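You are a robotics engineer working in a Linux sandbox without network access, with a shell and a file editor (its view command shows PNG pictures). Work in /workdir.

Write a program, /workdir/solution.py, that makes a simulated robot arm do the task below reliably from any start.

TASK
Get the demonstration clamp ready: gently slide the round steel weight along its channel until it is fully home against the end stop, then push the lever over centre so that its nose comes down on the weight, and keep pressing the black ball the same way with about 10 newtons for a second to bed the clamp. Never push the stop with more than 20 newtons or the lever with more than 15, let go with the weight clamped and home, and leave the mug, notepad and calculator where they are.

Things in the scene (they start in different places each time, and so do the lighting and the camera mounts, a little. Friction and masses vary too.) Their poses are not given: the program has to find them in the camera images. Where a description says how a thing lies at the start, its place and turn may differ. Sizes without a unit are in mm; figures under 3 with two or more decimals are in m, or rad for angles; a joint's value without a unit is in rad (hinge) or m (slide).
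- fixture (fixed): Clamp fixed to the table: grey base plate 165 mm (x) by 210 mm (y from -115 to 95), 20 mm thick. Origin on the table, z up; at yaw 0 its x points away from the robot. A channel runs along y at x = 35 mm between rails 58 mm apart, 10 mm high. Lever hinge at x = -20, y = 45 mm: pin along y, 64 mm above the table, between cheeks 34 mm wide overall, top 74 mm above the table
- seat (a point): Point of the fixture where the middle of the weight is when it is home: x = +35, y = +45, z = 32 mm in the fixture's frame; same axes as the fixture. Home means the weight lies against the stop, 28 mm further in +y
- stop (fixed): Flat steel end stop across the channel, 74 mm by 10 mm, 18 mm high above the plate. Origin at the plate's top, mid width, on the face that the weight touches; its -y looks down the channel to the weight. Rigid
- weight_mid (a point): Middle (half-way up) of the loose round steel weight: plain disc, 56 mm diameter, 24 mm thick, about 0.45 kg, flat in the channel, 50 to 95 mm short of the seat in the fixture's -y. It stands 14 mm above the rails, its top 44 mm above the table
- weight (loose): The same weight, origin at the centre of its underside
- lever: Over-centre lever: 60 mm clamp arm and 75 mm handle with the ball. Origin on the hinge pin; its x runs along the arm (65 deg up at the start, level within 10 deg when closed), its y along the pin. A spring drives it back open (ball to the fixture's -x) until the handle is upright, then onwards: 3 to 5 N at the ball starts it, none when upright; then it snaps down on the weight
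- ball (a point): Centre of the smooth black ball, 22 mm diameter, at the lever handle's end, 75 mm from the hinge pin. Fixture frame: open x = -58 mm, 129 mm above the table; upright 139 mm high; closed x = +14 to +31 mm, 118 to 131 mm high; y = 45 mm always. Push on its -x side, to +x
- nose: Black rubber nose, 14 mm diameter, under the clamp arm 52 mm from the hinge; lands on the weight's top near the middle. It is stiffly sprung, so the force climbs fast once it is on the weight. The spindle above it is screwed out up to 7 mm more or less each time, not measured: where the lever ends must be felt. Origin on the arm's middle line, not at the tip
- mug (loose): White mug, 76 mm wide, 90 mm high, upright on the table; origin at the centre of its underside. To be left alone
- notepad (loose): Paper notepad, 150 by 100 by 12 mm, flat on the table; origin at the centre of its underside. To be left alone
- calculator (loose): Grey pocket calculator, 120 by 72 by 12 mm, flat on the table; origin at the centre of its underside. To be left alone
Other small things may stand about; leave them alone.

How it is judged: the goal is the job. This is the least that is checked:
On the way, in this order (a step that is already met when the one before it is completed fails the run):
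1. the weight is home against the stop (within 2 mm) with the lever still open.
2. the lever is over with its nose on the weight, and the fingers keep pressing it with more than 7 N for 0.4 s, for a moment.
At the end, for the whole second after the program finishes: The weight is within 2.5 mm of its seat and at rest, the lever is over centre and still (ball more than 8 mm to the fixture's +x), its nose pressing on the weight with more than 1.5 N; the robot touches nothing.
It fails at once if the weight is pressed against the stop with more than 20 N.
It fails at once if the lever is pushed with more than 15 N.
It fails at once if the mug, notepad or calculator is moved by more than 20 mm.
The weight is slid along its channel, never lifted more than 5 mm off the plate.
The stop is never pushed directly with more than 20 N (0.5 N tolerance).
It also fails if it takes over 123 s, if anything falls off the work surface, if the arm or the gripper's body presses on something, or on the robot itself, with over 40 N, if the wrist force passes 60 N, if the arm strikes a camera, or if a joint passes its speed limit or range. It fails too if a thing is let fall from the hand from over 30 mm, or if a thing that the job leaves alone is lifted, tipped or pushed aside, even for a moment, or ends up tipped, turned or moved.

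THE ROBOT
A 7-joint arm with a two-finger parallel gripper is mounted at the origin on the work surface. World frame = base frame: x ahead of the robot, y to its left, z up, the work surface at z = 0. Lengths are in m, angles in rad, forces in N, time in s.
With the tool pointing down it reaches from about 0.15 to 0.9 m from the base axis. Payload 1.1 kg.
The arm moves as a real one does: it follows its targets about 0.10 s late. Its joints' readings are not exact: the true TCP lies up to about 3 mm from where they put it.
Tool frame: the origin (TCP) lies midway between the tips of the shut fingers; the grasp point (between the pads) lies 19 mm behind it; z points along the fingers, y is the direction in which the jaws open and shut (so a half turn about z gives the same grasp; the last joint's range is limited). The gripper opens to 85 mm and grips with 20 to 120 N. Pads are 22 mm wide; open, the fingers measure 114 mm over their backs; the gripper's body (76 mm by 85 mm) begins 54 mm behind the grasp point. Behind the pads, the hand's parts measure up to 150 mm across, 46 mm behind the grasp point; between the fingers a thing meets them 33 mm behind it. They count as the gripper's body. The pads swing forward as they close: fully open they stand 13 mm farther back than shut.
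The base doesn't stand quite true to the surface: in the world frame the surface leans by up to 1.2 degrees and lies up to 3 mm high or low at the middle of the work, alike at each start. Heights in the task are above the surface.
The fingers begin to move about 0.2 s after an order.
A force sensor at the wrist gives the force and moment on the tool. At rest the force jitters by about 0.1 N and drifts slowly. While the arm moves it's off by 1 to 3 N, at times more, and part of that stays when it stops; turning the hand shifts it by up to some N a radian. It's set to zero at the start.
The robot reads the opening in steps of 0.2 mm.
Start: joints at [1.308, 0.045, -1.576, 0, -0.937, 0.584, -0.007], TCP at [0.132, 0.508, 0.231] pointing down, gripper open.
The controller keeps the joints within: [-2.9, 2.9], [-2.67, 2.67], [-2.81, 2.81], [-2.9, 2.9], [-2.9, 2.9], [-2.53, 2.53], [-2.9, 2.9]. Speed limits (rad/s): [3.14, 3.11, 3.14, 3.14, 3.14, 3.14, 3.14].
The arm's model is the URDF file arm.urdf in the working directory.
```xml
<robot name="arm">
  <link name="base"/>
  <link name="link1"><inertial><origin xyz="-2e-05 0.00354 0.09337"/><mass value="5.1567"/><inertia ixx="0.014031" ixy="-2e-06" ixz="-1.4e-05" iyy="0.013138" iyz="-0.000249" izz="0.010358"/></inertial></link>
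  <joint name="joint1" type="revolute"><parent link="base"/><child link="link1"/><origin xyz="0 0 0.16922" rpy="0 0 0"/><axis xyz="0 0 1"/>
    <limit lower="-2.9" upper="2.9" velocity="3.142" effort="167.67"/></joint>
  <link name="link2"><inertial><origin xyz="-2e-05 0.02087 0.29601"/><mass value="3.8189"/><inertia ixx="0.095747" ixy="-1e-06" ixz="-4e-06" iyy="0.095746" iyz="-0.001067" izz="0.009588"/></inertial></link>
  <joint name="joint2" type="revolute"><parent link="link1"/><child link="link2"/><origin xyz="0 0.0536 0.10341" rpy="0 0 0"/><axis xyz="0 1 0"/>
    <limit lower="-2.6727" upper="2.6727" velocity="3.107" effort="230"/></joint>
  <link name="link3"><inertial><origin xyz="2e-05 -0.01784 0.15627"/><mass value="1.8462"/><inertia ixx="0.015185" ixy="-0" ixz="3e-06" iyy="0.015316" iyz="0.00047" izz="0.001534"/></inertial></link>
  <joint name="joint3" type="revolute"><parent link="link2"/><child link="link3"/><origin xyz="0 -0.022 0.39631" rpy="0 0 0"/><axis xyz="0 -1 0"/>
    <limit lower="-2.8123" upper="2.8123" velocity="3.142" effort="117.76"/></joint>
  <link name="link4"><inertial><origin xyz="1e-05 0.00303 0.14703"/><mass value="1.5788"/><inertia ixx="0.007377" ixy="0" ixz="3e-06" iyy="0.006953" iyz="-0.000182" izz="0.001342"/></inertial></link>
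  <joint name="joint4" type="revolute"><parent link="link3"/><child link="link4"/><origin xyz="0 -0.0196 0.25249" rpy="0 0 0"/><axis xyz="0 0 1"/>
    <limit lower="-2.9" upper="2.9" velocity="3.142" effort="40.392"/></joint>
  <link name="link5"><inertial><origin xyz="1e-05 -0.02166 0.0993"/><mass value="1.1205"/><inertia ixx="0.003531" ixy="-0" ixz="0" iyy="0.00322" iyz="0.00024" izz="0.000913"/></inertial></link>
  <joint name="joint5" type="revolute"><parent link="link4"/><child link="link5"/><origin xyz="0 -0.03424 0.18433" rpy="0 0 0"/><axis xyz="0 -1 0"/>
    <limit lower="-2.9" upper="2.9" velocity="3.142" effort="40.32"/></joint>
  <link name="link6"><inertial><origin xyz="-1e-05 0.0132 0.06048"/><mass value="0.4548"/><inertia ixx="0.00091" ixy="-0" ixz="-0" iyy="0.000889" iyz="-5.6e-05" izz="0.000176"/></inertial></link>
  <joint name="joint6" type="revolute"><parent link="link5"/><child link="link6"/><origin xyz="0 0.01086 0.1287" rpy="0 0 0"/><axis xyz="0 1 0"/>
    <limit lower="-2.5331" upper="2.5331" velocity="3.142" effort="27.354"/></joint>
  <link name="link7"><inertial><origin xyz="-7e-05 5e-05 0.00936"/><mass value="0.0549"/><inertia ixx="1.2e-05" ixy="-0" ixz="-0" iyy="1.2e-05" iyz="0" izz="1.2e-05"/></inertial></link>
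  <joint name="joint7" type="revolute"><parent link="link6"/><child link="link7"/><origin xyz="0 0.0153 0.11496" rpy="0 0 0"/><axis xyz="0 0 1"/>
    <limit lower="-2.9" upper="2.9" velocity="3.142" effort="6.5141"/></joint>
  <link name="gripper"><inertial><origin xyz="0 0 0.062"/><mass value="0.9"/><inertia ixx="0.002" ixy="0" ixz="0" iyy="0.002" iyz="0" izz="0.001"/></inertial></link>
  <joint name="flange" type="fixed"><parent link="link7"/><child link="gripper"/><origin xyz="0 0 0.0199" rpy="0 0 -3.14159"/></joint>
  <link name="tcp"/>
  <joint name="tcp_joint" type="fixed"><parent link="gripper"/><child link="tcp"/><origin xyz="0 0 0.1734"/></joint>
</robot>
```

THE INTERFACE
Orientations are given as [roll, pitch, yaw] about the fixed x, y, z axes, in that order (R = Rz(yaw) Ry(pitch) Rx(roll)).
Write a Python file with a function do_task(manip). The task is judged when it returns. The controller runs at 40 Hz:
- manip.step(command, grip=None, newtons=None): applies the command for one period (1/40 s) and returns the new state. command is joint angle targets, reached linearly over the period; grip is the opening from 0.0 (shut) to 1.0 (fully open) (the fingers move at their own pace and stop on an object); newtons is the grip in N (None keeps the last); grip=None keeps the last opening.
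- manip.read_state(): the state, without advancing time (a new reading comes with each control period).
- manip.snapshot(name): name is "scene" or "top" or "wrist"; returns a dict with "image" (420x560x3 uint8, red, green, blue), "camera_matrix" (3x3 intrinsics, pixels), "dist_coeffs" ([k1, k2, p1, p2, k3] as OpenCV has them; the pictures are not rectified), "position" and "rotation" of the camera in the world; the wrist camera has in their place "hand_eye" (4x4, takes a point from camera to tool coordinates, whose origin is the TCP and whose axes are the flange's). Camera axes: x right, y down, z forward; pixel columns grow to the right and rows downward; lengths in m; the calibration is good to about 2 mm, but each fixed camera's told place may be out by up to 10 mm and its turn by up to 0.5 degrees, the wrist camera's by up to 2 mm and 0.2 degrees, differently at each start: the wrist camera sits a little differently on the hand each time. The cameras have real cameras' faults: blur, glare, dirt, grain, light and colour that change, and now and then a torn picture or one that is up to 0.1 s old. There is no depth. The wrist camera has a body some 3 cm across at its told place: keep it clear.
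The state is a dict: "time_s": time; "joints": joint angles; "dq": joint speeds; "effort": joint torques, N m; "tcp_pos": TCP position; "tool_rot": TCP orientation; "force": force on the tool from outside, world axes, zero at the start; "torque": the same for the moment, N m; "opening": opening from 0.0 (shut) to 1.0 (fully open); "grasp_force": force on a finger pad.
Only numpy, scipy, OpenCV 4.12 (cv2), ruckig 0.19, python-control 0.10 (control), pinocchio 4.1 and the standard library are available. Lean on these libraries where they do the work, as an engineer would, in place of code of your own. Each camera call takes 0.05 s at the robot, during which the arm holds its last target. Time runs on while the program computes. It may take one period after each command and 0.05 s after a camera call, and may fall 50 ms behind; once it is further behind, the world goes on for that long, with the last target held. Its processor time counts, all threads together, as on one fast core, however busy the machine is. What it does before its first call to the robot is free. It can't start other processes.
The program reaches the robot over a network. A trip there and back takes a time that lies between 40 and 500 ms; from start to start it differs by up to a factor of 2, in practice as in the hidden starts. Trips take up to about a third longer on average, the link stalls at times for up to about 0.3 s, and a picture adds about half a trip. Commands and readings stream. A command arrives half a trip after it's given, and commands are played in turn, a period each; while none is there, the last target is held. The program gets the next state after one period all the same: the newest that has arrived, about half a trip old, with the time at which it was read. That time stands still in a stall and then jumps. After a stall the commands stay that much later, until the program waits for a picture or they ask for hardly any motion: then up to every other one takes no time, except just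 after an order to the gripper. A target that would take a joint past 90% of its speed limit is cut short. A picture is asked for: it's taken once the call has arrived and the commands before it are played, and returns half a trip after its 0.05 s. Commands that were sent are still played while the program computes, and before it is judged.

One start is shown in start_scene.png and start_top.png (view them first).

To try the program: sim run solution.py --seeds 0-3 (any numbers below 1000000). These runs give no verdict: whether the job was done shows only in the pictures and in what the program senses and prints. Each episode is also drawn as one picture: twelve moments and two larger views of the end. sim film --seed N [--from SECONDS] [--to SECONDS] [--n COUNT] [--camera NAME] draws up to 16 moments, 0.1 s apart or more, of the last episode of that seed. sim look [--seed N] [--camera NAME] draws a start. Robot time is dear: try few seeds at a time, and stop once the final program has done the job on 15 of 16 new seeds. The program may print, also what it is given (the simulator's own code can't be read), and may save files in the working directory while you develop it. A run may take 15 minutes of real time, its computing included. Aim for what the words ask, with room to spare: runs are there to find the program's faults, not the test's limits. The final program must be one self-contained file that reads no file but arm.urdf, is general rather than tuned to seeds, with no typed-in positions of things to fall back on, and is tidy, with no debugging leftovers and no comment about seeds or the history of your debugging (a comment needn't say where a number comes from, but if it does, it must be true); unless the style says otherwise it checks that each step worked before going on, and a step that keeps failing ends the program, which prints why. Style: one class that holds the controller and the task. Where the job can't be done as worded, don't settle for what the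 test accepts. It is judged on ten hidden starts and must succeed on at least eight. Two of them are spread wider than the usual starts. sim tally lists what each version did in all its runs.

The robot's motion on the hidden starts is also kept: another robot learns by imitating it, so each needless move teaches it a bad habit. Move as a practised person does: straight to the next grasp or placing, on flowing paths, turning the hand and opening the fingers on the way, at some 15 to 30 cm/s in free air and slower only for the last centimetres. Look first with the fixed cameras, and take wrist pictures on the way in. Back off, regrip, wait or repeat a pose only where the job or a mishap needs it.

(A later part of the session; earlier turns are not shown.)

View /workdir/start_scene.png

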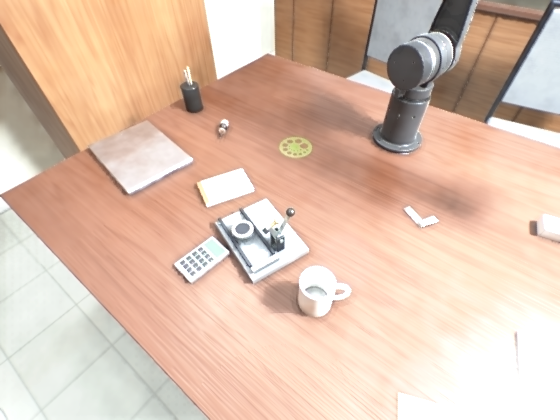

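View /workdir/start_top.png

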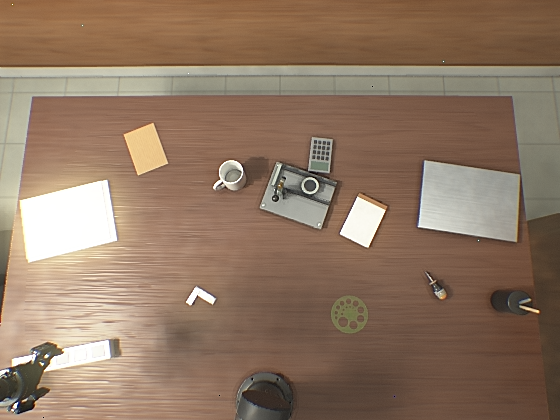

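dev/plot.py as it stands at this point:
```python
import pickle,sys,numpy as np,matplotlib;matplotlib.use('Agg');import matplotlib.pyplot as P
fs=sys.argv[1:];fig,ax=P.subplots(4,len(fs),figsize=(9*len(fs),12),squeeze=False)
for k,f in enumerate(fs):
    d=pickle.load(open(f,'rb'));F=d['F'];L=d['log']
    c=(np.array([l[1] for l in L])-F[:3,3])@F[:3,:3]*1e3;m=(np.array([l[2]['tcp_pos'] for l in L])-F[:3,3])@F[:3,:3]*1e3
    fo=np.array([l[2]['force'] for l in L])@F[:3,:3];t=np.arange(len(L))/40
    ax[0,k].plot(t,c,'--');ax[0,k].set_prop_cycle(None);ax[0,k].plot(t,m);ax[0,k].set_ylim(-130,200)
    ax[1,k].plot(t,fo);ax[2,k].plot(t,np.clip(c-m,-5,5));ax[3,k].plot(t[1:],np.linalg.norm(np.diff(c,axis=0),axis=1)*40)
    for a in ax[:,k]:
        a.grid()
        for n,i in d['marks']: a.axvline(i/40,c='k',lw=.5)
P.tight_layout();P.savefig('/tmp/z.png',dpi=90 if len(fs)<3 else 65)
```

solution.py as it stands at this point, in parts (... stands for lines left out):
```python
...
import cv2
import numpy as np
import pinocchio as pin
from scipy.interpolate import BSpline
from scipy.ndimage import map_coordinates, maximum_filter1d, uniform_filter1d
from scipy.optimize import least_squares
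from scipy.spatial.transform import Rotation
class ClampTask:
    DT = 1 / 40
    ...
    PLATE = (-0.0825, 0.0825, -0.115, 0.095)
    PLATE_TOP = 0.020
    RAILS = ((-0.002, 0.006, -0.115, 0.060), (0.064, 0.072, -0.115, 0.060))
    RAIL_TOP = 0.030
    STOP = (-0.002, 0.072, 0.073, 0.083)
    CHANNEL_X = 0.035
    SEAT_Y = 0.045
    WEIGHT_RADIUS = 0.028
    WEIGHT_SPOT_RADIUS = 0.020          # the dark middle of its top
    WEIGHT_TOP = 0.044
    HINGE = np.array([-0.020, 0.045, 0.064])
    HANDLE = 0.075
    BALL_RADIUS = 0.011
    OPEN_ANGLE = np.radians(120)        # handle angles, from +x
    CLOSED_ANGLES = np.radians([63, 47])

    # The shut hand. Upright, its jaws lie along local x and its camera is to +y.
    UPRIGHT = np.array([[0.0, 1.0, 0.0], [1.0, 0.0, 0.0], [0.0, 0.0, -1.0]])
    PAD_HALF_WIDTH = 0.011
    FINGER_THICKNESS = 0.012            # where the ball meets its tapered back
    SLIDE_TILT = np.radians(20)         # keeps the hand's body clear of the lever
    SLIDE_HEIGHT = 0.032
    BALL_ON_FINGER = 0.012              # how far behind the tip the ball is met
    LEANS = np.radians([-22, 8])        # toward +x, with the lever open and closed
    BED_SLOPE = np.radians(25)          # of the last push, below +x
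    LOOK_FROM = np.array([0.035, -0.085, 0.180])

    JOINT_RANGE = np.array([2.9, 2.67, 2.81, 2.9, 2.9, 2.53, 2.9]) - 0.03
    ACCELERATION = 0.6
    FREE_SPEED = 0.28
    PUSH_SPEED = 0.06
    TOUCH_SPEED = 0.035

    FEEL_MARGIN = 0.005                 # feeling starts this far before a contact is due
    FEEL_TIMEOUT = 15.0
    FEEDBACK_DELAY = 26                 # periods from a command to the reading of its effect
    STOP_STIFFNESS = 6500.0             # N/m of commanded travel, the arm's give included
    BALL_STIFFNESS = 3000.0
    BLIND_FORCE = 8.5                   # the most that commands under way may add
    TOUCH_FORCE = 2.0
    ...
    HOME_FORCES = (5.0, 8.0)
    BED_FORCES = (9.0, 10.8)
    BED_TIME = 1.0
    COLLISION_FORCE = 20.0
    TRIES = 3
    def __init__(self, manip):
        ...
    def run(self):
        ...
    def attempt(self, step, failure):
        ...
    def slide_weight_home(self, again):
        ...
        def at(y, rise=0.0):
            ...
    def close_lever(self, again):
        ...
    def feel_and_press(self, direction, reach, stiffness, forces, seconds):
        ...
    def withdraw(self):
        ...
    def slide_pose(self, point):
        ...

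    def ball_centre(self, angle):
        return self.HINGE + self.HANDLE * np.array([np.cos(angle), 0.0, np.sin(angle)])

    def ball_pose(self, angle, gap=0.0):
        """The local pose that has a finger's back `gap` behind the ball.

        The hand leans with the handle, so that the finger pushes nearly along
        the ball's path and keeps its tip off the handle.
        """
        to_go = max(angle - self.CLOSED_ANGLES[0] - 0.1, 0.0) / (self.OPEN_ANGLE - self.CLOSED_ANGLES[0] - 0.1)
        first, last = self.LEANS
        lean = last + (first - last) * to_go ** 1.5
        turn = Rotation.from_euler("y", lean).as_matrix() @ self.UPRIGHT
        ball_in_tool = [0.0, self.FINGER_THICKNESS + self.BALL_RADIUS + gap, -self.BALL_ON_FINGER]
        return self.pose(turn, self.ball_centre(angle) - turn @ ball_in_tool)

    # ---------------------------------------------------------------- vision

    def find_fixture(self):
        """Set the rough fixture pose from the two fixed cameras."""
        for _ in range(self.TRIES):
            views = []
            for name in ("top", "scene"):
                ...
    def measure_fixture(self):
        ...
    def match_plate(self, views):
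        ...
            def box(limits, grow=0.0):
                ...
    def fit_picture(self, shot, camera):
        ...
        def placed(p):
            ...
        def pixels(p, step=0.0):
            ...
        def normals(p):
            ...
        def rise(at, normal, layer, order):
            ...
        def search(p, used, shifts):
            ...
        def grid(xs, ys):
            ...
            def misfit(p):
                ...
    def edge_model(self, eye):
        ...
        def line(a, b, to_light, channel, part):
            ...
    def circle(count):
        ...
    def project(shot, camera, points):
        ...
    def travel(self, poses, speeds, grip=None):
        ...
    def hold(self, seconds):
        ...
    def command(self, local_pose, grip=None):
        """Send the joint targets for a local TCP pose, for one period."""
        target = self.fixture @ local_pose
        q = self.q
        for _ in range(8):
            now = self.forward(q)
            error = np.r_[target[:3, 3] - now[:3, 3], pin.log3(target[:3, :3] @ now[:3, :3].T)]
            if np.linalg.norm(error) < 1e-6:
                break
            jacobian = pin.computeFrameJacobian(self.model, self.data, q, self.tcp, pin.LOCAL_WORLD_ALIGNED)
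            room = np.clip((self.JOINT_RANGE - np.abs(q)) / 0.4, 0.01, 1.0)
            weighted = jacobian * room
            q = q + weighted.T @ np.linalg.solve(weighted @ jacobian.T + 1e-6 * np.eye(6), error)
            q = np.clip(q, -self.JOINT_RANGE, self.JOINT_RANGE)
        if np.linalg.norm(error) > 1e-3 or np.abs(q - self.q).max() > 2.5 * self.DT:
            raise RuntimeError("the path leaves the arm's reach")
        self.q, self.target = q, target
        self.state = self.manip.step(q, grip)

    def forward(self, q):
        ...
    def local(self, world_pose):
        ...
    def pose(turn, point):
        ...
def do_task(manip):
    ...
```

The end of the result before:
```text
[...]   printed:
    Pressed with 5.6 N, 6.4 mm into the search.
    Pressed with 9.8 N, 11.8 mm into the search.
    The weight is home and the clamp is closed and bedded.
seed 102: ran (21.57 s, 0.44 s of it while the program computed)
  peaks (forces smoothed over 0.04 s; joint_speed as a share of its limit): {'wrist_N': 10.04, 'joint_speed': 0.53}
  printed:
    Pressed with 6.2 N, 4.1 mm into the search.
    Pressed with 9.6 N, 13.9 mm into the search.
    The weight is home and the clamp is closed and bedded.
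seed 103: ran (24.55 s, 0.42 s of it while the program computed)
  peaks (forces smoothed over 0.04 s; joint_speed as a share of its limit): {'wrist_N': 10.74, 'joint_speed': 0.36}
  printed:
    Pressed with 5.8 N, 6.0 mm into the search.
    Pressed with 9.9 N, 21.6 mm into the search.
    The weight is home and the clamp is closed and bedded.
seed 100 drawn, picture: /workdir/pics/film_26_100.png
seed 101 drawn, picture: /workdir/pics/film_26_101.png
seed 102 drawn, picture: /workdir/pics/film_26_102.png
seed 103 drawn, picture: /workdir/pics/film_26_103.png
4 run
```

```bash
cd /workdir; cat > dev/t8.py <<'E'
import sys,io,contextlib;sys.path.insert(0,'.')
from solution import *
Q0=np.array([1.308,0.045,-1.576,0,-0.937,0.584,-0.007])
class M:
    def __init__(s): s.Q=[Q0];s.t=None;s.contact=True
    def read_state(s):
        q=s.Q[max(0,len(s.Q)-18)];f=np.zeros(3);p=np.zeros(3)
        if s.t:
            T=s.t.forward(q);p=T[:3,3];l=s.t.local(T)[:3,3];R=s.t.fixture[:3,:3]
            if s.contact and l[2]<.04 and l[1]>.0067: f=-R[:,1]*6500*(l[1]-.0067)
            if s.contact and abs(l[1]-.045)<.005 and l[2]<.135 and l[0]>0: f=-R@[.9,0,-.42]*3300*l[0]
        return dict(joints=q,force=f,tcp_pos=p,time_s=len(s.Q)/40)
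    def step(s,q,g=None): s.Q.append(q);return s.read_state()
def run(x,y,a,contact=True,skip=False):
    m=M();m.contact=contact;t=ClampTask(m);m.t=t
    t.find_fixture=lambda:setattr(t,'fixture',t.pose(Rotation.from_euler('z',a,degrees=True).as_matrix(),[x,y,0]));t.measure_fixture=lambda:-.05
    if skip:
        f=t.close_lever
        def g(again): m.contact=False;return f(again)
        t.close_lever=g
    o=io.StringIO()
    with contextlib.redirect_stdout(o): t.run()
    Q=np.array(m.Q);return o.getvalue(),abs(np.diff(Q,axis=0)).max(0)*40,abs(Q).max(0),len(Q)/40
if __name__=='__main__':
  for x in (.42,.5,.6,.7,.76):
    for y in (-.28,0,.25):
        r=[]
        for a in (-45,-25,0,25,45):
            o,v,q,T=run(x,y,a);r.append(('ok  ' if 'bedded.' in o and 'Stop' not in o else 'FAIL')+' v%.1f(j%d) q7 %.2f T%.0f'%(v.max(),v.argmax()+1,q[6],T))
        print(x,y,' | '.join(r))
  print(run(.6,0,0,False));print(run(.6,0,0,True,True))
E
OMP_NUM_THREADS=1 python dev/t8.py
```

View /workdir/pics/film_26_102.png

```text
0.42 -0.28 ok   v1.6(j7) q7 2.00 T19 | ok   v1.3(j1) q7 2.22 T19 | ok   v1.2(j7) q7 2.72 T19 | FAIL v1.3(j7) q7 2.86 T11 | FAIL v1.3(j7) q7 2.87 T3
0.42 0 ok   v2.3(j7) q7 1.63 T18 | ok   v2.3(j7) q7 1.92 T18 | ok   v1.4(j7) q7 2.20 T18 | ok   v1.3(j2) q7 2.56 T18 | FAIL v1.3(j7) q7 2.87 T10
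0.42 0.25 ok   v1.7(j7) q7 0.79 T17 | ok   v2.0(j7) q7 1.34 T17 | ok   v2.0(j7) q7 1.77 T17 | ok   v1.5(j7) q7 2.07 T18 | ok   v1.4(j7) q7 2.29 T17
0.5 -0.28 ok   v1.6(j7) q7 1.88 T19 | ok   v1.1(j1) q7 2.12 T19 | ok   v1.1(j7) q7 2.54 T19 | FAIL v1.2(j7) q7 2.87 T11 | FAIL v1.2(j7) q7 2.87 T4
0.5 0 ok   v1.9(j7) q7 1.53 T18 | ok   v2.0(j7) q7 1.83 T18 | ok   v1.1(j7) q7 2.13 T18 | ok   v1.1(j7) q7 2.48 T18 | FAIL v1.2(j7) q7 2.87 T10
0.5 0.25 ok   v1.6(j7) q7 0.85 T18 | ok   v1.7(j7) q7 1.34 T18 | ok   v1.8(j7) q7 1.75 T18 | ok   v1.2(j7) q7 2.06 T18 | ok   v1.3(j7) q7 2.29 T18
0.6 -0.28 ok   v1.4(j7) q7 1.75 T19 | ok   v1.1(j3) q7 2.00 T19 | ok   v1.2(j3) q7 2.37 T19 | FAIL v1.1(j3) q7 2.86 T11 | FAIL v1.1(j7) q7 2.86 T11
0.6 0 ok   v1.6(j7) q7 1.42 T18 | ok   v1.6(j7) q7 1.73 T18 | ok   v1.0(j3) q7 2.05 T19 | ok   v1.1(j3) q7 2.41 T19 | FAIL v1.1(j7) q7 2.86 T11
0.6 0.25 ok   v1.4(j7) q7 0.87 T18 | ok   v1.5(j7) q7 1.33 T18 | ok   v1.5(j7) q7 1.72 T18 | ok   v1.1(j3) q7 2.04 T18 | ok   v1.2(j3) q7 2.30 T18
0.7 -0.28 ok   v1.2(j7) q7 1.62 T19 | ok   v1.2(j3) q7 1.89 T20 | ok   v1.4(j3) q7 2.24 T20 | ok   v1.3(j3) q7 2.83 T20 | FAIL v2.5(j5) q7 2.73 T4
0.7 0 ok   v1.4(j7) q7 1.33 T19 | ok   v1.4(j7) q7 1.64 T19 | ok   v1.1(j3) q7 1.97 T19 | ok   v1.3(j3) q7 2.35 T19 | ok   v1.2(j3) q7 2.83 T19
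0.7 0.25 ok   v1.2(j7) q7 0.87 T18 | ok   v1.3(j7) q7 1.29 T18 | ok   v1.2(j7) q7 1.68 T18 | ok   v1.3(j3) q7 2.00 T18 | ok   v1.4(j3) q7 2.33 T18
0.76 -0.28 ok   v1.1(j7) q7 1.55 T20 | ok   v1.3(j3) q7 1.82 T20 | ok   v1.6(j3) q7 2.17 T20 | FAIL v2.1(j3) q7 2.35 T4 | FAIL v2.2(j6) q7 2.59 T4
0.76 0 ok   v1.2(j7) q7 1.27 T19 | ok   v1.3(j7) q7 1.59 T19 | ok   v1.2(j3) q7 1.92 T19 | ok   v1.4(j3) q7 2.32 T19 | ok   v1.4(j3) q7 2.79 T19
0.76 0.25 ok   v1.1(j7) q7 0.86 T18 | ok   v1.2(j7) q7 1.27 T18 | ok   v1.1(j7) q7 1.65 T18 | ok   v1.4(j3) q7 1.97 T19 | ok   v1.6(j3) q7 2.34 T19
('Try 1: the weight was not felt against the stop.\nTry 2: the weight was not felt against the stop.\nTry 3: the weight was not felt against the stop.\nStopped: the weight was not felt against the stop in 3 tries.\n', array([0.81659489, 0.55270624, 0.58141835, 0.1779948 , 0.16971025,
       0.28005027, 0.93156226]), array([1.308     , 0.55772305, 1.89064902, 0.3638671 , 0.98480018,
       0.72088763, 2.04679572]), 34.825)
('Pressed with 7.5 N, 6.3 mm into the search.\nTry 1: the lever was not felt closed and bedded.\nTry 2: the lever was not felt closed and bedded.\nTry 3: the lever was not felt closed and bedded.\nStopped: the lever was not felt closed and bedded in 3 tries.\n', array([0.81659489, 1.16614235, 1.3959626 , 0.70214716, 0.20742609,
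       1.04561636, 0.93246714]), array([1.308     , 0.55769944, 2.13556757, 0.36253078, 0.98480018,
       0.74168431, 2.04679572]), 42.3)
```

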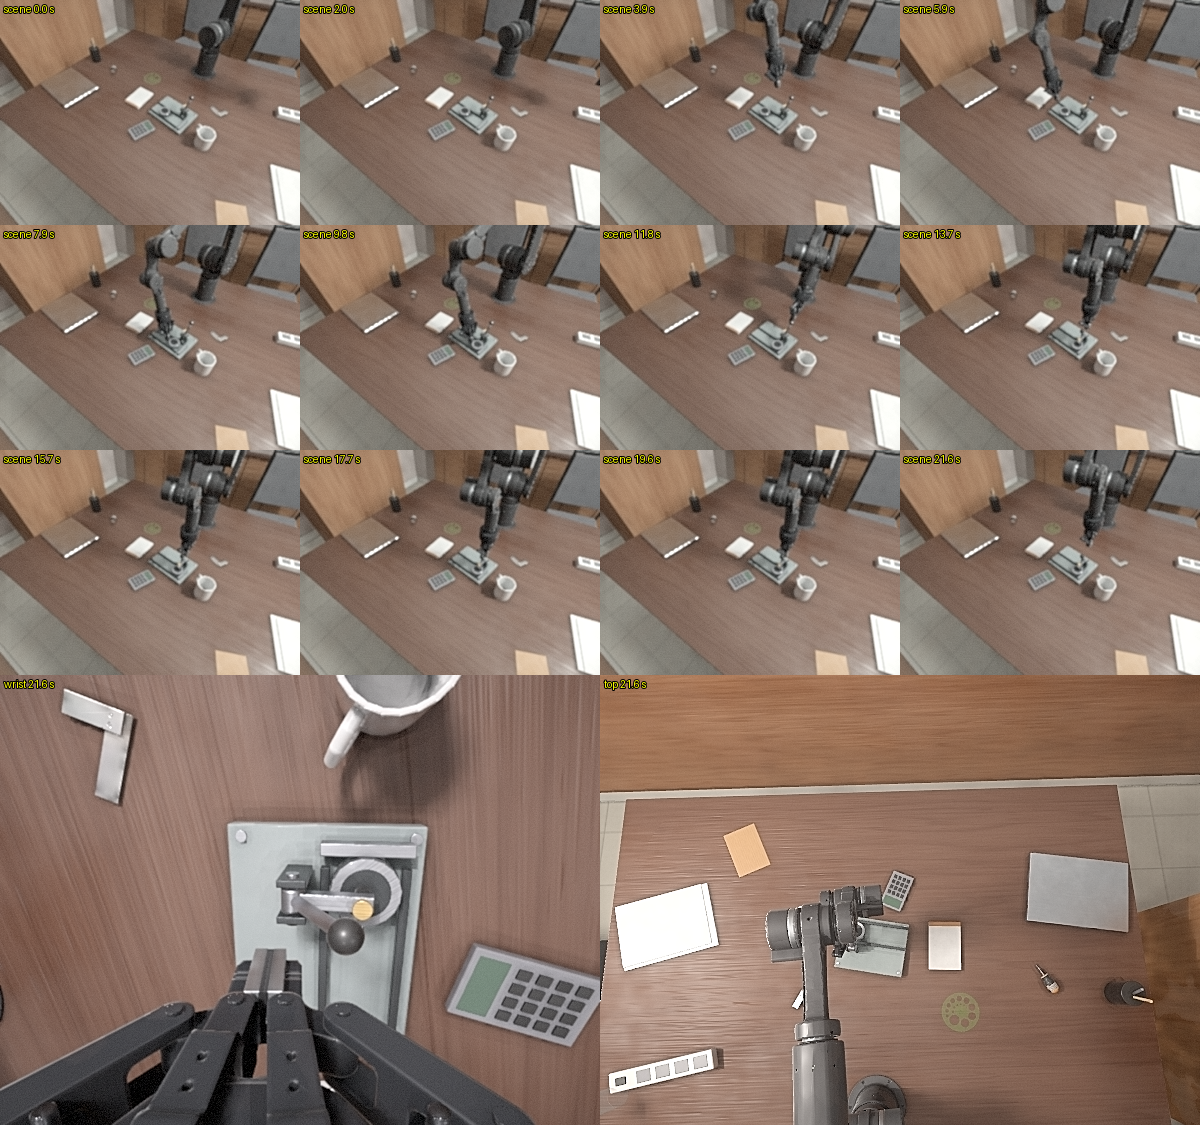

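```bash
cd /workdir; python - <<'E'
s=open('solution.py').read()
a=s.index('        The hand leans with the handle'); b=s.index('        ball_in_tool =')
s=s[:a]+'''        The hand leans with the handle, so that the finger pushes nearly along
        the ball's path and keeps its tip off the handle. Where the last joint
        would run out of range, the hand starts a little short of square.
        """
        settled = self.CLOSED_ANGLES[0] + 0.1
        to_go = (max(angle - settled, 0.0) / (self.OPEN_ANGLE - settled)) ** 1.5
        first, last = self.LEANS
        base = self.local(np.eye(4))[:3, 3]
        skew = np.arctan2(base[1], -base[0])        # of the fixture, as seen from the arm's base
        twist = -np.clip(skew - self.SQUARE_SKEW, 0.0, self.MOST_TWIST) * to_go
        turn = Rotation.from_euler("zy", [twist, last + (first - last) * to_go]).as_matrix() @ self.UPRIGHT
'''+s[b:]
s=s.replace("    BED_SLOPE =","    SQUARE_SKEW = np.radians(32)        # beyond this the hand is twisted, by MOST_TWIST at most\n    MOST_TWIST = np.radians(25)\n    BED_SLOPE =")
s=s.replace("# where the ball meets its tapered back","# where the ball meets its back")
s=s.replace('''        if np.linalg.norm(error) > 1e-3 or np.abs(q - self.q).max() > 2.5 * self.DT:
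            raise RuntimeError("the path leaves the arm's reach")
        self.q, self.target = q, target
        self.state = self.manip.step(q, grip)
''','''        periods = 1 + int(np.abs(q - self.q).max() / (self.JOINT_SPEED * self.DT))
        if np.linalg.norm(error) > 1e-3 or periods > 4:
            raise RuntimeError("the path leaves the arm's reach")
        for joints in np.linspace(self.q, q, periods + 1)[1:]:
            self.state = self.manip.step(joints, grip)
        self.q, self.target = q, target
''').replace('"""Send the joint targets for a local TCP pose, for one period."""','"""Send the joint targets for a local TCP pose: in one period, unless a joint would be too fast."""')
s=s.replace("    ACCELERATION =","    JOINT_SPEED = 2.4\n    ACCELERATION =")
open('solution.py','w').write(s)
E
OMP_NUM_THREADS=1 python dev/t8.py | head -15
sed 's/SQUARE_SKEW = np.radians(32)/SQUARE_SKEW = np.radians(-60)/' solution.py | cat - dev/logtail.py > dev/twist.py; sim run dev/twist.py --seeds 16-17;  python dev/plot.py $(ls -t data/r_* | head -2)
```

View /tmp/z.png

```text
0.42 -0.28 ok   v1.6(j7) q7 2.00 T19 | ok   v1.3(j1) q7 2.22 T19 | ok   v1.2(j7) q7 2.69 T19 | ok   v1.3(j7) q7 2.82 T19 | FAIL v1.3(j7) q7 2.87 T3
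0.42 0 ok   v2.3(j7) q7 1.63 T18 | ok   v2.3(j7) q7 1.92 T18 | ok   v1.4(j7) q7 2.20 T18 | ok   v1.3(j2) q7 2.56 T18 | ok   v1.3(j7) q7 2.86 T18
0.42 0.25 ok   v1.7(j7) q7 0.79 T17 | ok   v2.0(j7) q7 1.34 T17 | ok   v2.0(j7) q7 1.77 T17 | ok   v1.5(j7) q7 2.07 T18 | ok   v1.4(j7) q7 2.29 T17
0.5 -0.28 ok   v1.6(j7) q7 1.88 T19 | ok   v1.1(j1) q7 2.12 T19 | ok   v1.1(j7) q7 2.54 T19 | ok   v1.2(j7) q7 2.72 T19 | FAIL v1.2(j7) q7 2.87 T4
0.5 0 ok   v1.9(j7) q7 1.53 T18 | ok   v2.0(j7) q7 1.83 T18 | ok   v1.1(j7) q7 2.13 T18 | ok   v1.1(j7) q7 2.48 T18 | ok   v1.2(j7) q7 2.77 T18
0.5 0.25 ok   v1.6(j7) q7 0.85 T18 | ok   v1.7(j7) q7 1.34 T18 | ok   v1.8(j7) q7 1.75 T18 | ok   v1.2(j7) q7 2.06 T18 | ok   v1.3(j7) q7 2.29 T18
0.6 -0.28 ok   v1.4(j7) q7 1.75 T19 | ok   v1.1(j3) q7 2.00 T19 | ok   v1.2(j3) q7 2.37 T19 | ok   v1.1(j3) q7 2.65 T19 | FAIL v1.1(j7) q7 2.87 T12
0.6 0 ok   v1.6(j7) q7 1.42 T18 | ok   v1.6(j7) q7 1.73 T18 | ok   v1.0(j3) q7 2.05 T19 | ok   v1.1(j3) q7 2.41 T19 | ok   v1.1(j7) q7 2.68 T19
0.6 0.25 ok   v1.4(j7) q7 0.87 T18 | ok   v1.5(j7) q7 1.33 T18 | ok   v1.5(j7) q7 1.72 T18 | ok   v1.1(j3) q7 2.04 T18 | ok   v1.2(j3) q7 2.30 T18
0.7 -0.28 ok   v1.2(j7) q7 1.62 T19 | ok   v1.2(j3) q7 1.89 T20 | ok   v1.4(j3) q7 2.24 T20 | ok   v1.3(j3) q7 2.57 T20 | FAIL v2.3(j5) q7 2.73 T4
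0.7 0 ok   v1.4(j7) q7 1.33 T19 | ok   v1.4(j7) q7 1.64 T19 | ok   v1.1(j3) q7 1.97 T19 | ok   v1.3(j3) q7 2.35 T19 | ok   v1.2(j3) q7 2.60 T19
0.7 0.25 ok   v1.2(j7) q7 0.87 T18 | ok   v1.3(j7) q7 1.29 T18 | ok   v1.2(j7) q7 1.68 T18 | ok   v1.3(j3) q7 2.00 T18 | ok   v1.4(j3) q7 2.33 T18
0.76 -0.28 ok   v1.1(j7) q7 1.55 T20 | ok   v1.3(j3) q7 1.82 T20 | ok   v1.6(j3) q7 2.17 T20 | FAIL v2.1(j3) q7 2.35 T4 | FAIL v2.2(j6) q7 2.61 T4
0.76 0 ok   v1.2(j7) q7 1.27 T19 | ok   v1.3(j7) q7 1.59 T19 | ok   v1.2(j3) q7 1.92 T19 | ok   v1.4(j3) q7 2.32 T19 | ok   v1.4(j3) q7 2.56 T19
0.76 0.25 ok   v1.1(j7) q7 0.86 T18 | ok   v1.2(j7) q7 1.27 T18 | ok   v1.1(j7) q7 1.65 T18 | ok   v1.4(j3) q7 1.97 T19 | ok   v1.6(j3) q7 2.34 T19
seed 16: ran (24.78 s, 0.53 s of it while the program computed)
  peaks (forces smoothed over 0.04 s; joint_speed as a share of its limit): {'wrist_N': 10.37, 'joint_speed': 0.6}
  printed:
    fit [0.566  0.0184 0.0008] -0.0143 0.98
    Pressed with 5.9 N, 6.8 mm into the search.
    Pressed with 9.8 N, 25.2 mm into the search.
    The weight is home and the clamp is closed and bedded.
    data/r_2214293357.pkl
seed 17: ran (22.85 s, 0.47 s of it while the program computed)
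  peaks (forces smoothed over 0.04 s; joint_speed as a share of its limit): {'wrist_N': 9.87, 'joint_speed': 0.39}
  printed:
    fit [ 5.356e-01 -1.149e-01 -1.000e-04] -0.05 0.97
    Pressed with 5.3 N, 4.3 mm into the search.
    Pressed with 9.7 N, 9.8 mm into the search.
    The weight is home and the clamp is closed and bedded.
    data/r_2214273743.pkl
seed 16 drawn, picture: /workdir/pics/film_28_16.png
seed 17 drawn, picture: /workdir/pics/film_28_17.png
2 run
```

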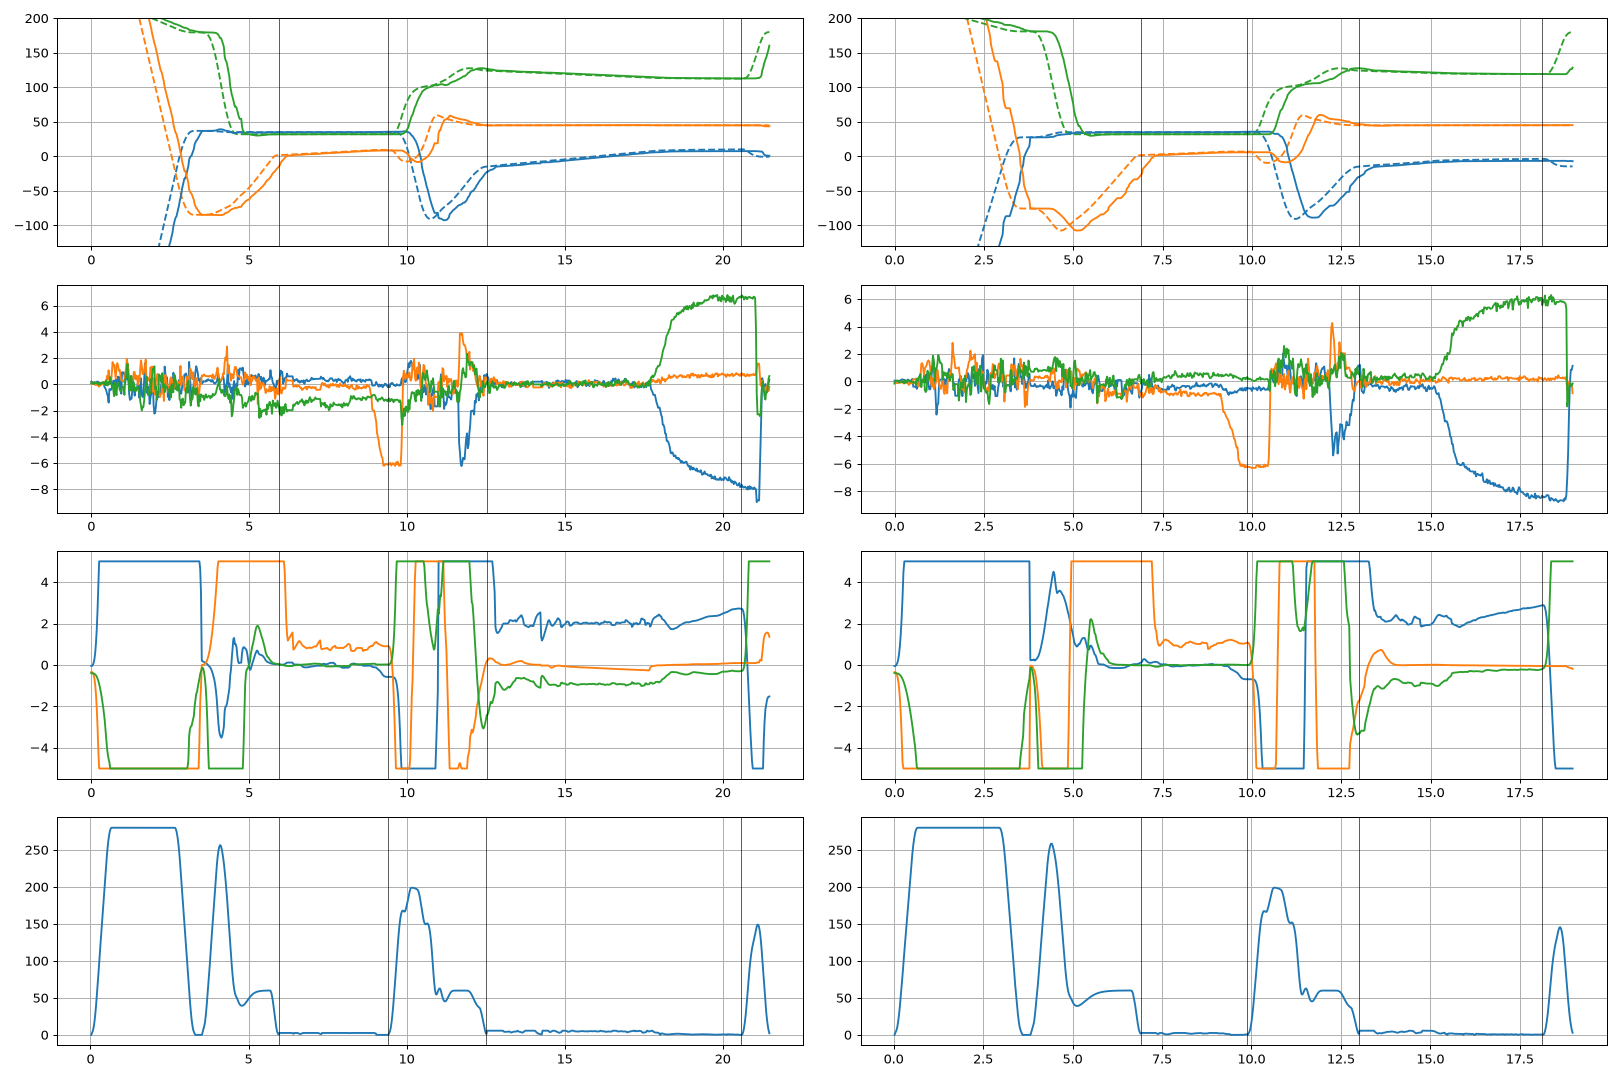

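```bash
cd /workdir; sim run solution.py --seeds 200-207 | grep -v drawn
```

```text
seed 200: ran (22.77 s, 0.42 s of it while the program computed)
  peaks (forces smoothed over 0.04 s; joint_speed as a share of its limit): {'wrist_N': 10.58, 'joint_speed': 0.58}
  printed:
    Pressed with 7.7 N, 5.0 mm into the search.
    Pressed with 9.8 N, 18.1 mm into the search.
    The weight is home and the clamp is closed and bedded.
seed 201: ran (23.77 s, 0.47 s of it while the program computed)
  peaks (forces smoothed over 0.04 s; joint_speed as a share of its limit): {'wrist_N': 11.05, 'joint_speed': 0.37}
  printed:
    Pressed with 5.0 N, 5.2 mm into the search.
    Pressed with 10.2 N, 18.3 mm into the search.
    The weight is home and the clamp is closed and bedded.
seed 202: ran (25.42 s, 0.44 s of it while the program computed)
  peaks (forces smoothed over 0.04 s; joint_speed as a share of its limit): {'wrist_N': 10.39, 'joint_speed': 0.35}
  printed:
    Pressed with 5.2 N, 6.4 mm into the search.
    Pressed with 9.9 N, 26.7 mm into the search.
    The weight is home and the clamp is closed and bedded.
seed 203: ran (24.53 s, 0.47 s of it while the program computed)
  peaks (forces smoothed over 0.04 s; joint_speed as a share of its limit): {'wrist_N': 10.42, 'joint_speed': 0.4}
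  printed:
    Pressed with 6.5 N, 5.2 mm into the search.
    Pressed with 10.1 N, 21.3 mm into the search.
    The weight is home and the clamp is closed and bedded.
seed 204: ran (23.88 s, 0.38 s of it while the program computed)
  peaks (forces smoothed over 0.04 s; joint_speed as a share of its limit): {'wrist_N': 10.31, 'joint_speed': 0.43}
  printed:
    Pressed with 6.6 N, 5.8 mm into the search.
    Pressed with 9.8 N, 19.5 mm into the search.
    The weight is home and the clamp is closed and bedded.
seed 205: ran (22.04 s, 0.41 s of it while the program computed)
  peaks (forces smoothed over 0.04 s; joint_speed as a share of its limit): {'wrist_N': 10.75, 'joint_speed': 0.41}
  printed:
    Pressed with 5.9 N, 4.0 mm into the search.
    Pressed with 9.8 N, 14.6 mm into the search.
    The weight is home and the clamp is closed and bedded.
seed 206: ran (22.55 s, 0.41 s of it while the program computed)
  peaks (forces smoothed over 0.04 s; joint_speed as a share of its limit): {'wrist_N': 10.36, 'joint_speed': 0.39}
  printed:
    Pressed with 5.9 N, 4.3 mm into the search.
    Pressed with 9.8 N, 19.5 mm into the search.
    The weight is home and the clamp is closed and bedded.
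seed 207: ran (22.1 s, 0.46 s of it while the program computed)
  peaks (forces smoothed over 0.04 s; joint_speed as a share of its limit): {'wrist_N': 10.43, 'joint_speed': 0.38}
  printed:
    Pressed with 5.4 N, 3.4 mm into the search.
    Pressed with 9.6 N, 18.1 mm into the search.
    The weight is home and the clamp is closed and bedded.
8 run
```

```bash
cd /workdir; sim run solution.py --seeds 208-215 | grep -v drawn; python -c "
import cv2,glob
I=[cv2.imread(glob.glob(f'pics/film_*_{s}.png')[0]) for s in range(200,216)]
o=[cv2.resize(i[775:1015,210:490],None,fx=1.5,fy=1.5,interpolation=cv2.INTER_CUBIC) for i in I]
cv2.imwrite('/tmp/z.png',cv2.vconcat([cv2.hconcat(o[i:i+4]) for i in range(0,16,4)]))
o=[cv2.vconcat([i[60:200,90:280],i[510:650,990:1180]]) for i in I]
cv2.imwrite('/tmp/y.png',cv2.vconcat([cv2.hconcat(o[i:i+8]) for i in (0,8)]))"; sim tally
```

View /tmp/z.png

View /tmp/y.png

```text
seed 208: ran (22.51 s, 0.48 s of it while the program computed)
  peaks (forces smoothed over 0.04 s; joint_speed as a share of its limit): {'wrist_N': 10.47, 'joint_speed': 0.37}
  printed:
    Pressed with 5.1 N, 4.7 mm into the search.
    Pressed with 9.9 N, 10.0 mm into the search.
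    The weight is home and the clamp is closed and bedded.
seed 209: ran (22.27 s, 0.5 s of it while the program computed)
  peaks (forces smoothed over 0.04 s; joint_speed as a share of its limit): {'wrist_N': 10.57, 'joint_speed': 0.5}
  printed:
    Pressed with 5.4 N, 5.9 mm into the search.
    Pressed with 9.8 N, 14.4 mm into the search.
    The weight is home and the clamp is closed and bedded.
seed 210: ran (23.64 s, 0.45 s of it while the program computed)
  peaks (forces smoothed over 0.04 s; joint_speed as a share of its limit): {'wrist_N': 10.55, 'joint_speed': 0.36}
  printed:
    Pressed with 5.8 N, 5.9 mm into the search.
    Pressed with 10.0 N, 22.1 mm into the search.
    The weight is home and the clamp is closed and bedded.
seed 211: ran (22.83 s, 0.5 s of it while the program computed)
  peaks (forces smoothed over 0.04 s; joint_speed as a share of its limit): {'wrist_N': 10.33, 'joint_speed': 0.36}
  printed:
    Pressed with 5.5 N, 4.3 mm into the search.
    Pressed with 10.0 N, 17.1 mm into the search.
    The weight is home and the clamp is closed and bedded.
seed 212: ran (25.23 s, 0.37 s of it while the program computed)
  peaks (forces smoothed over 0.04 s; joint_speed as a share of its limit): {'wrist_N': 10.59, 'joint_speed': 0.35}
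  printed:
    Pressed with 5.1 N, 7.5 mm into the search.
    Pressed with 10.0 N, 24.6 mm into the search.
    The weight is home and the clamp is closed and bedded.
seed 213: ran (21.54 s, 0.45 s of it while the program computed)
  peaks (forces smoothed over 0.04 s; joint_speed as a share of its limit): {'wrist_N': 10.2, 'joint_speed': 0.32}
  printed:
    Pressed with 5.2 N, 5.7 mm into the search.
    Pressed with 9.8 N, 9.1 mm into the search.
    The weight is home and the clamp is closed and bedded.
seed 214: ran (24.16 s, 0.43 s of it while the program computed)
  peaks (forces smoothed over 0.04 s; joint_speed as a share of its limit): {'wrist_N': 10.65, 'joint_speed': 0.38}
  printed:
    Pressed with 5.7 N, 4.5 mm into the search.
    Pressed with 9.9 N, 12.2 mm into the search.
    The weight is home and the clamp is closed and bedded.
seed 215: ran (23.37 s, 0.41 s of it while the program computed)
  peaks (forces smoothed over 0.04 s; joint_speed as a share of its limit): {'wrist_N': 10.58, 'joint_speed': 0.35}
  printed:
    Pressed with 5.7 N, 5.0 mm into the search.
    Pressed with 10.0 N, 18.8 mm into the search.
    The weight is home and the clamp is closed and bedded.
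8 run
version 1, dev/probe0.py: 8 runs, on seeds 0-7; peak wrist force 0 N, highest fall 0 mm, largest shift of a thing to be left alone 0 mm
version 2, dev/probe1.py: 6 runs, on seeds 8-13; peak wrist force 3 N, highest fall 0 mm, largest shift of a thing to be left alone 0 mm
version 3, dev/logged.py: 2 runs, on seeds 8-9; peak wrist force 9 N, highest fall 0 mm, largest shift of a thing to be left alone 0 mm
version 4, dev/logged.py: 3 runs, on seeds 10-12; peak wrist force 10 N, highest fall 0 mm, largest shift of a thing to be left alone 0 mm
version 5, dev/logged.py: 3 runs, on seeds 13-15; peak wrist force 10 N, highest fall 0 mm, largest shift of a thing to be left alone 0 mm
version 6, solution.py: 4 runs, on seeds 100-103; peak wrist force 11 N, highest fall 0 mm, largest shift of a thing to be left alone 0 mm
version 7, dev/twist.py: 2 runs, on seeds 16-17; peak wrist force 10 N, highest fall 0 mm, largest shift of a thing to be left alone 0 mm
version 8, solution.py as it stands: 16 runs, on seeds 200-215; peak wrist force 11 N, highest fall 0 mm, largest shift of a thing to be left alone 0 mm
```

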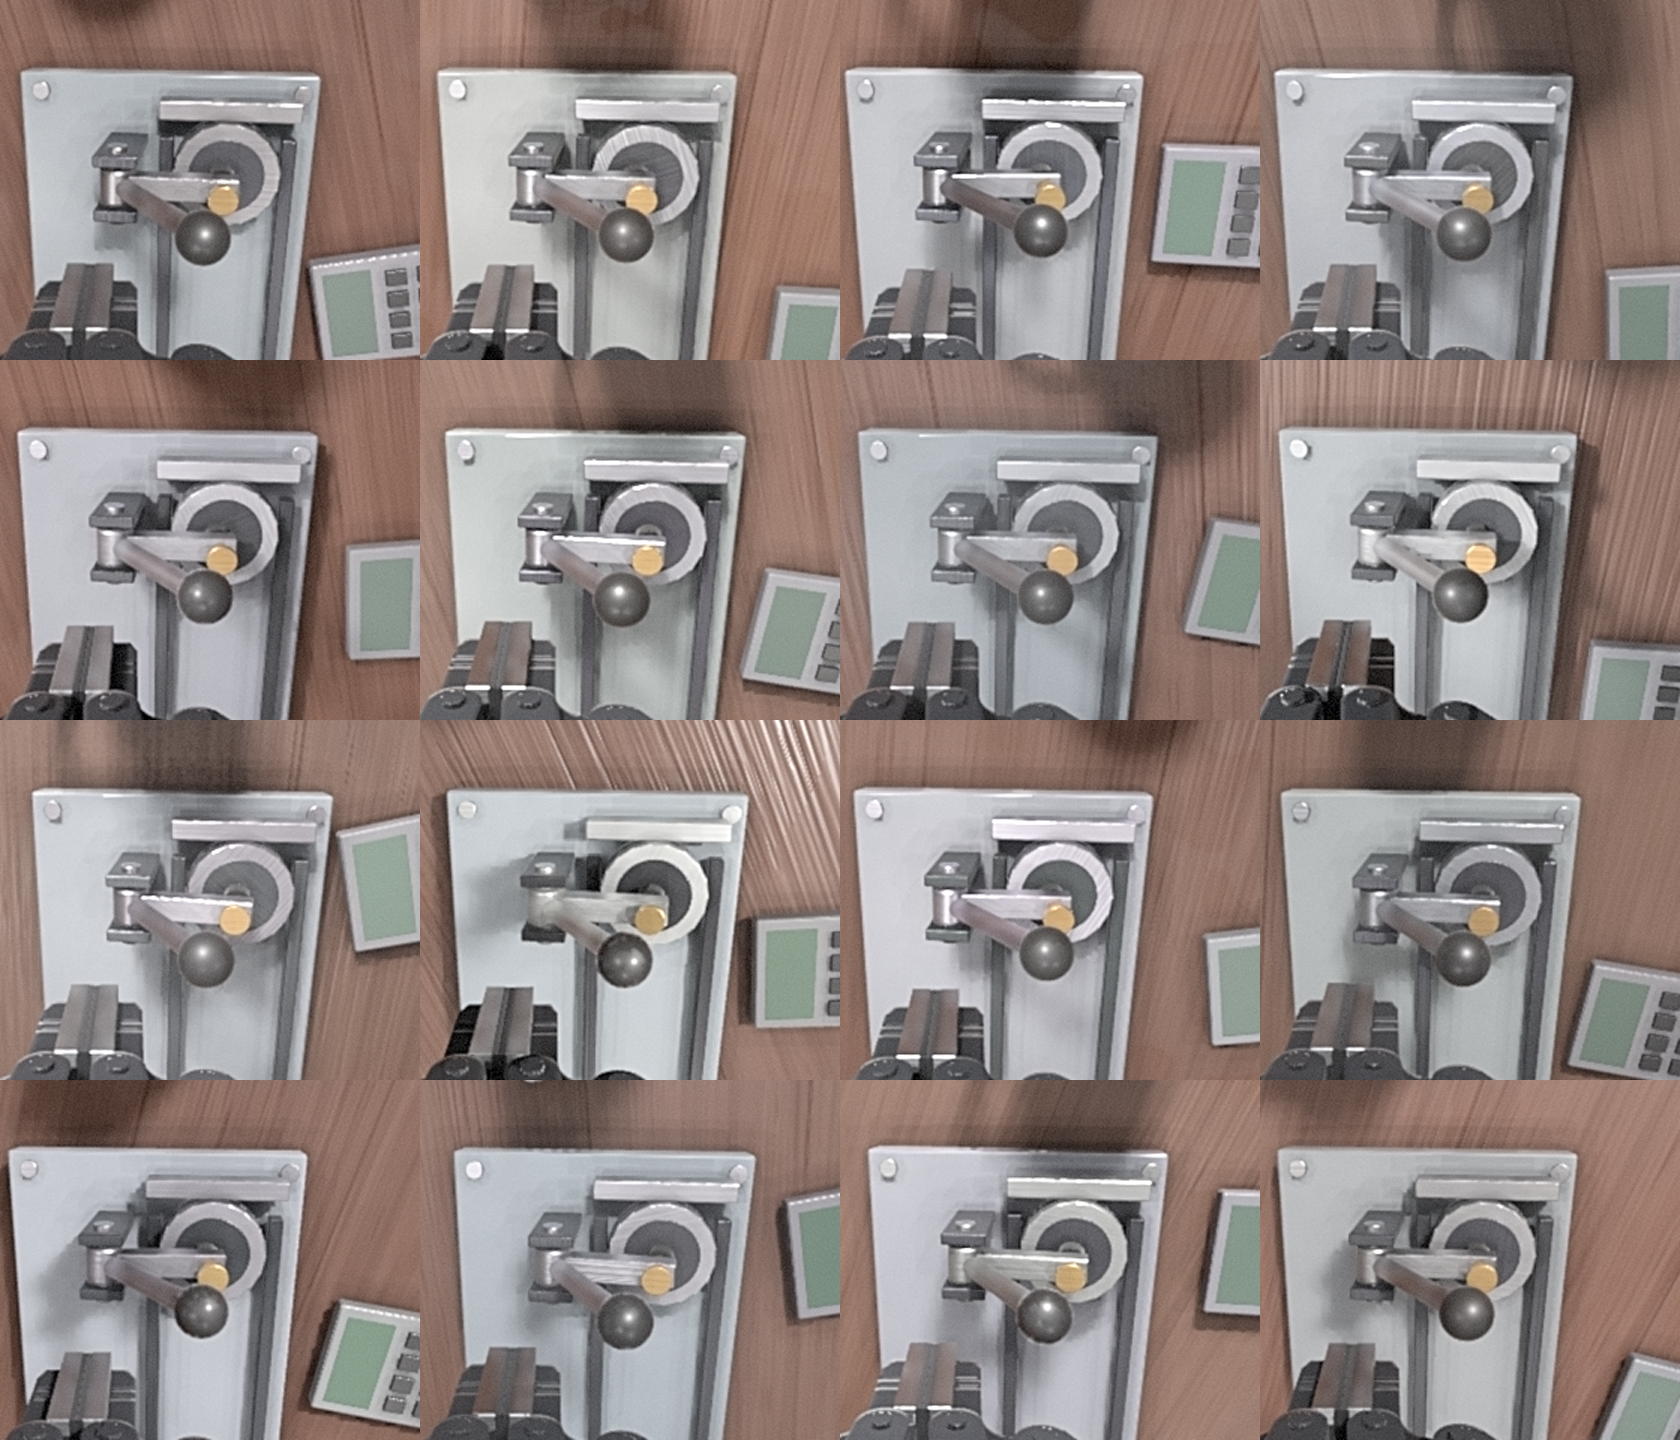

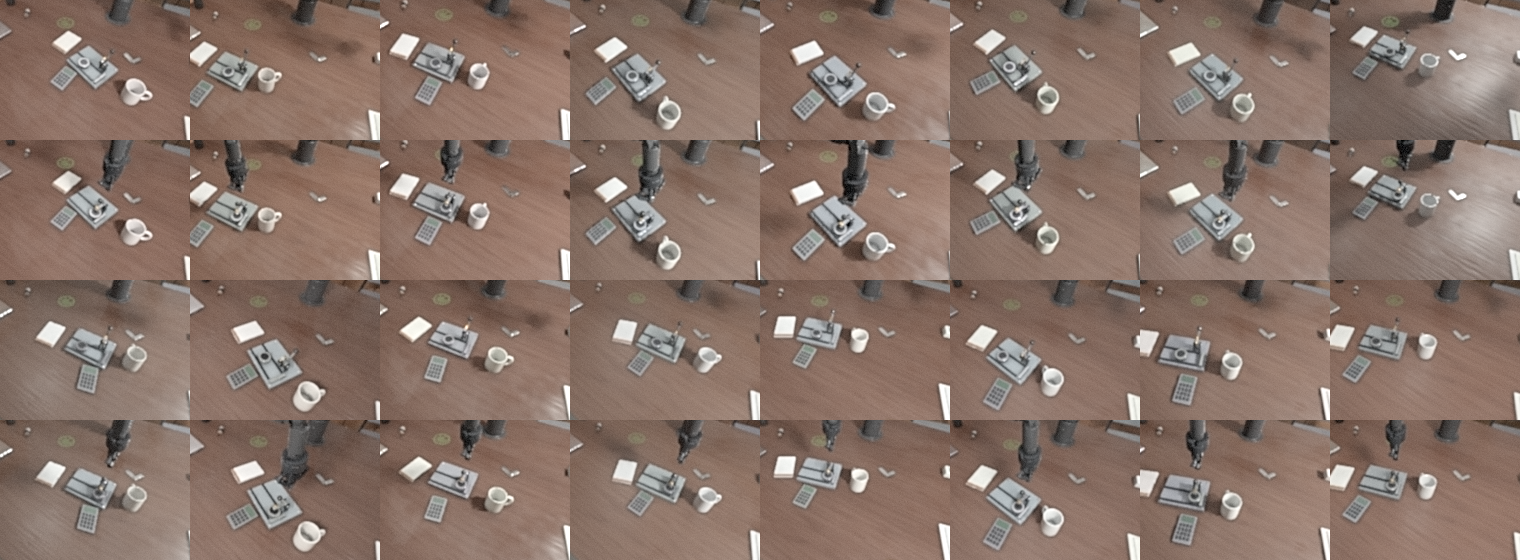

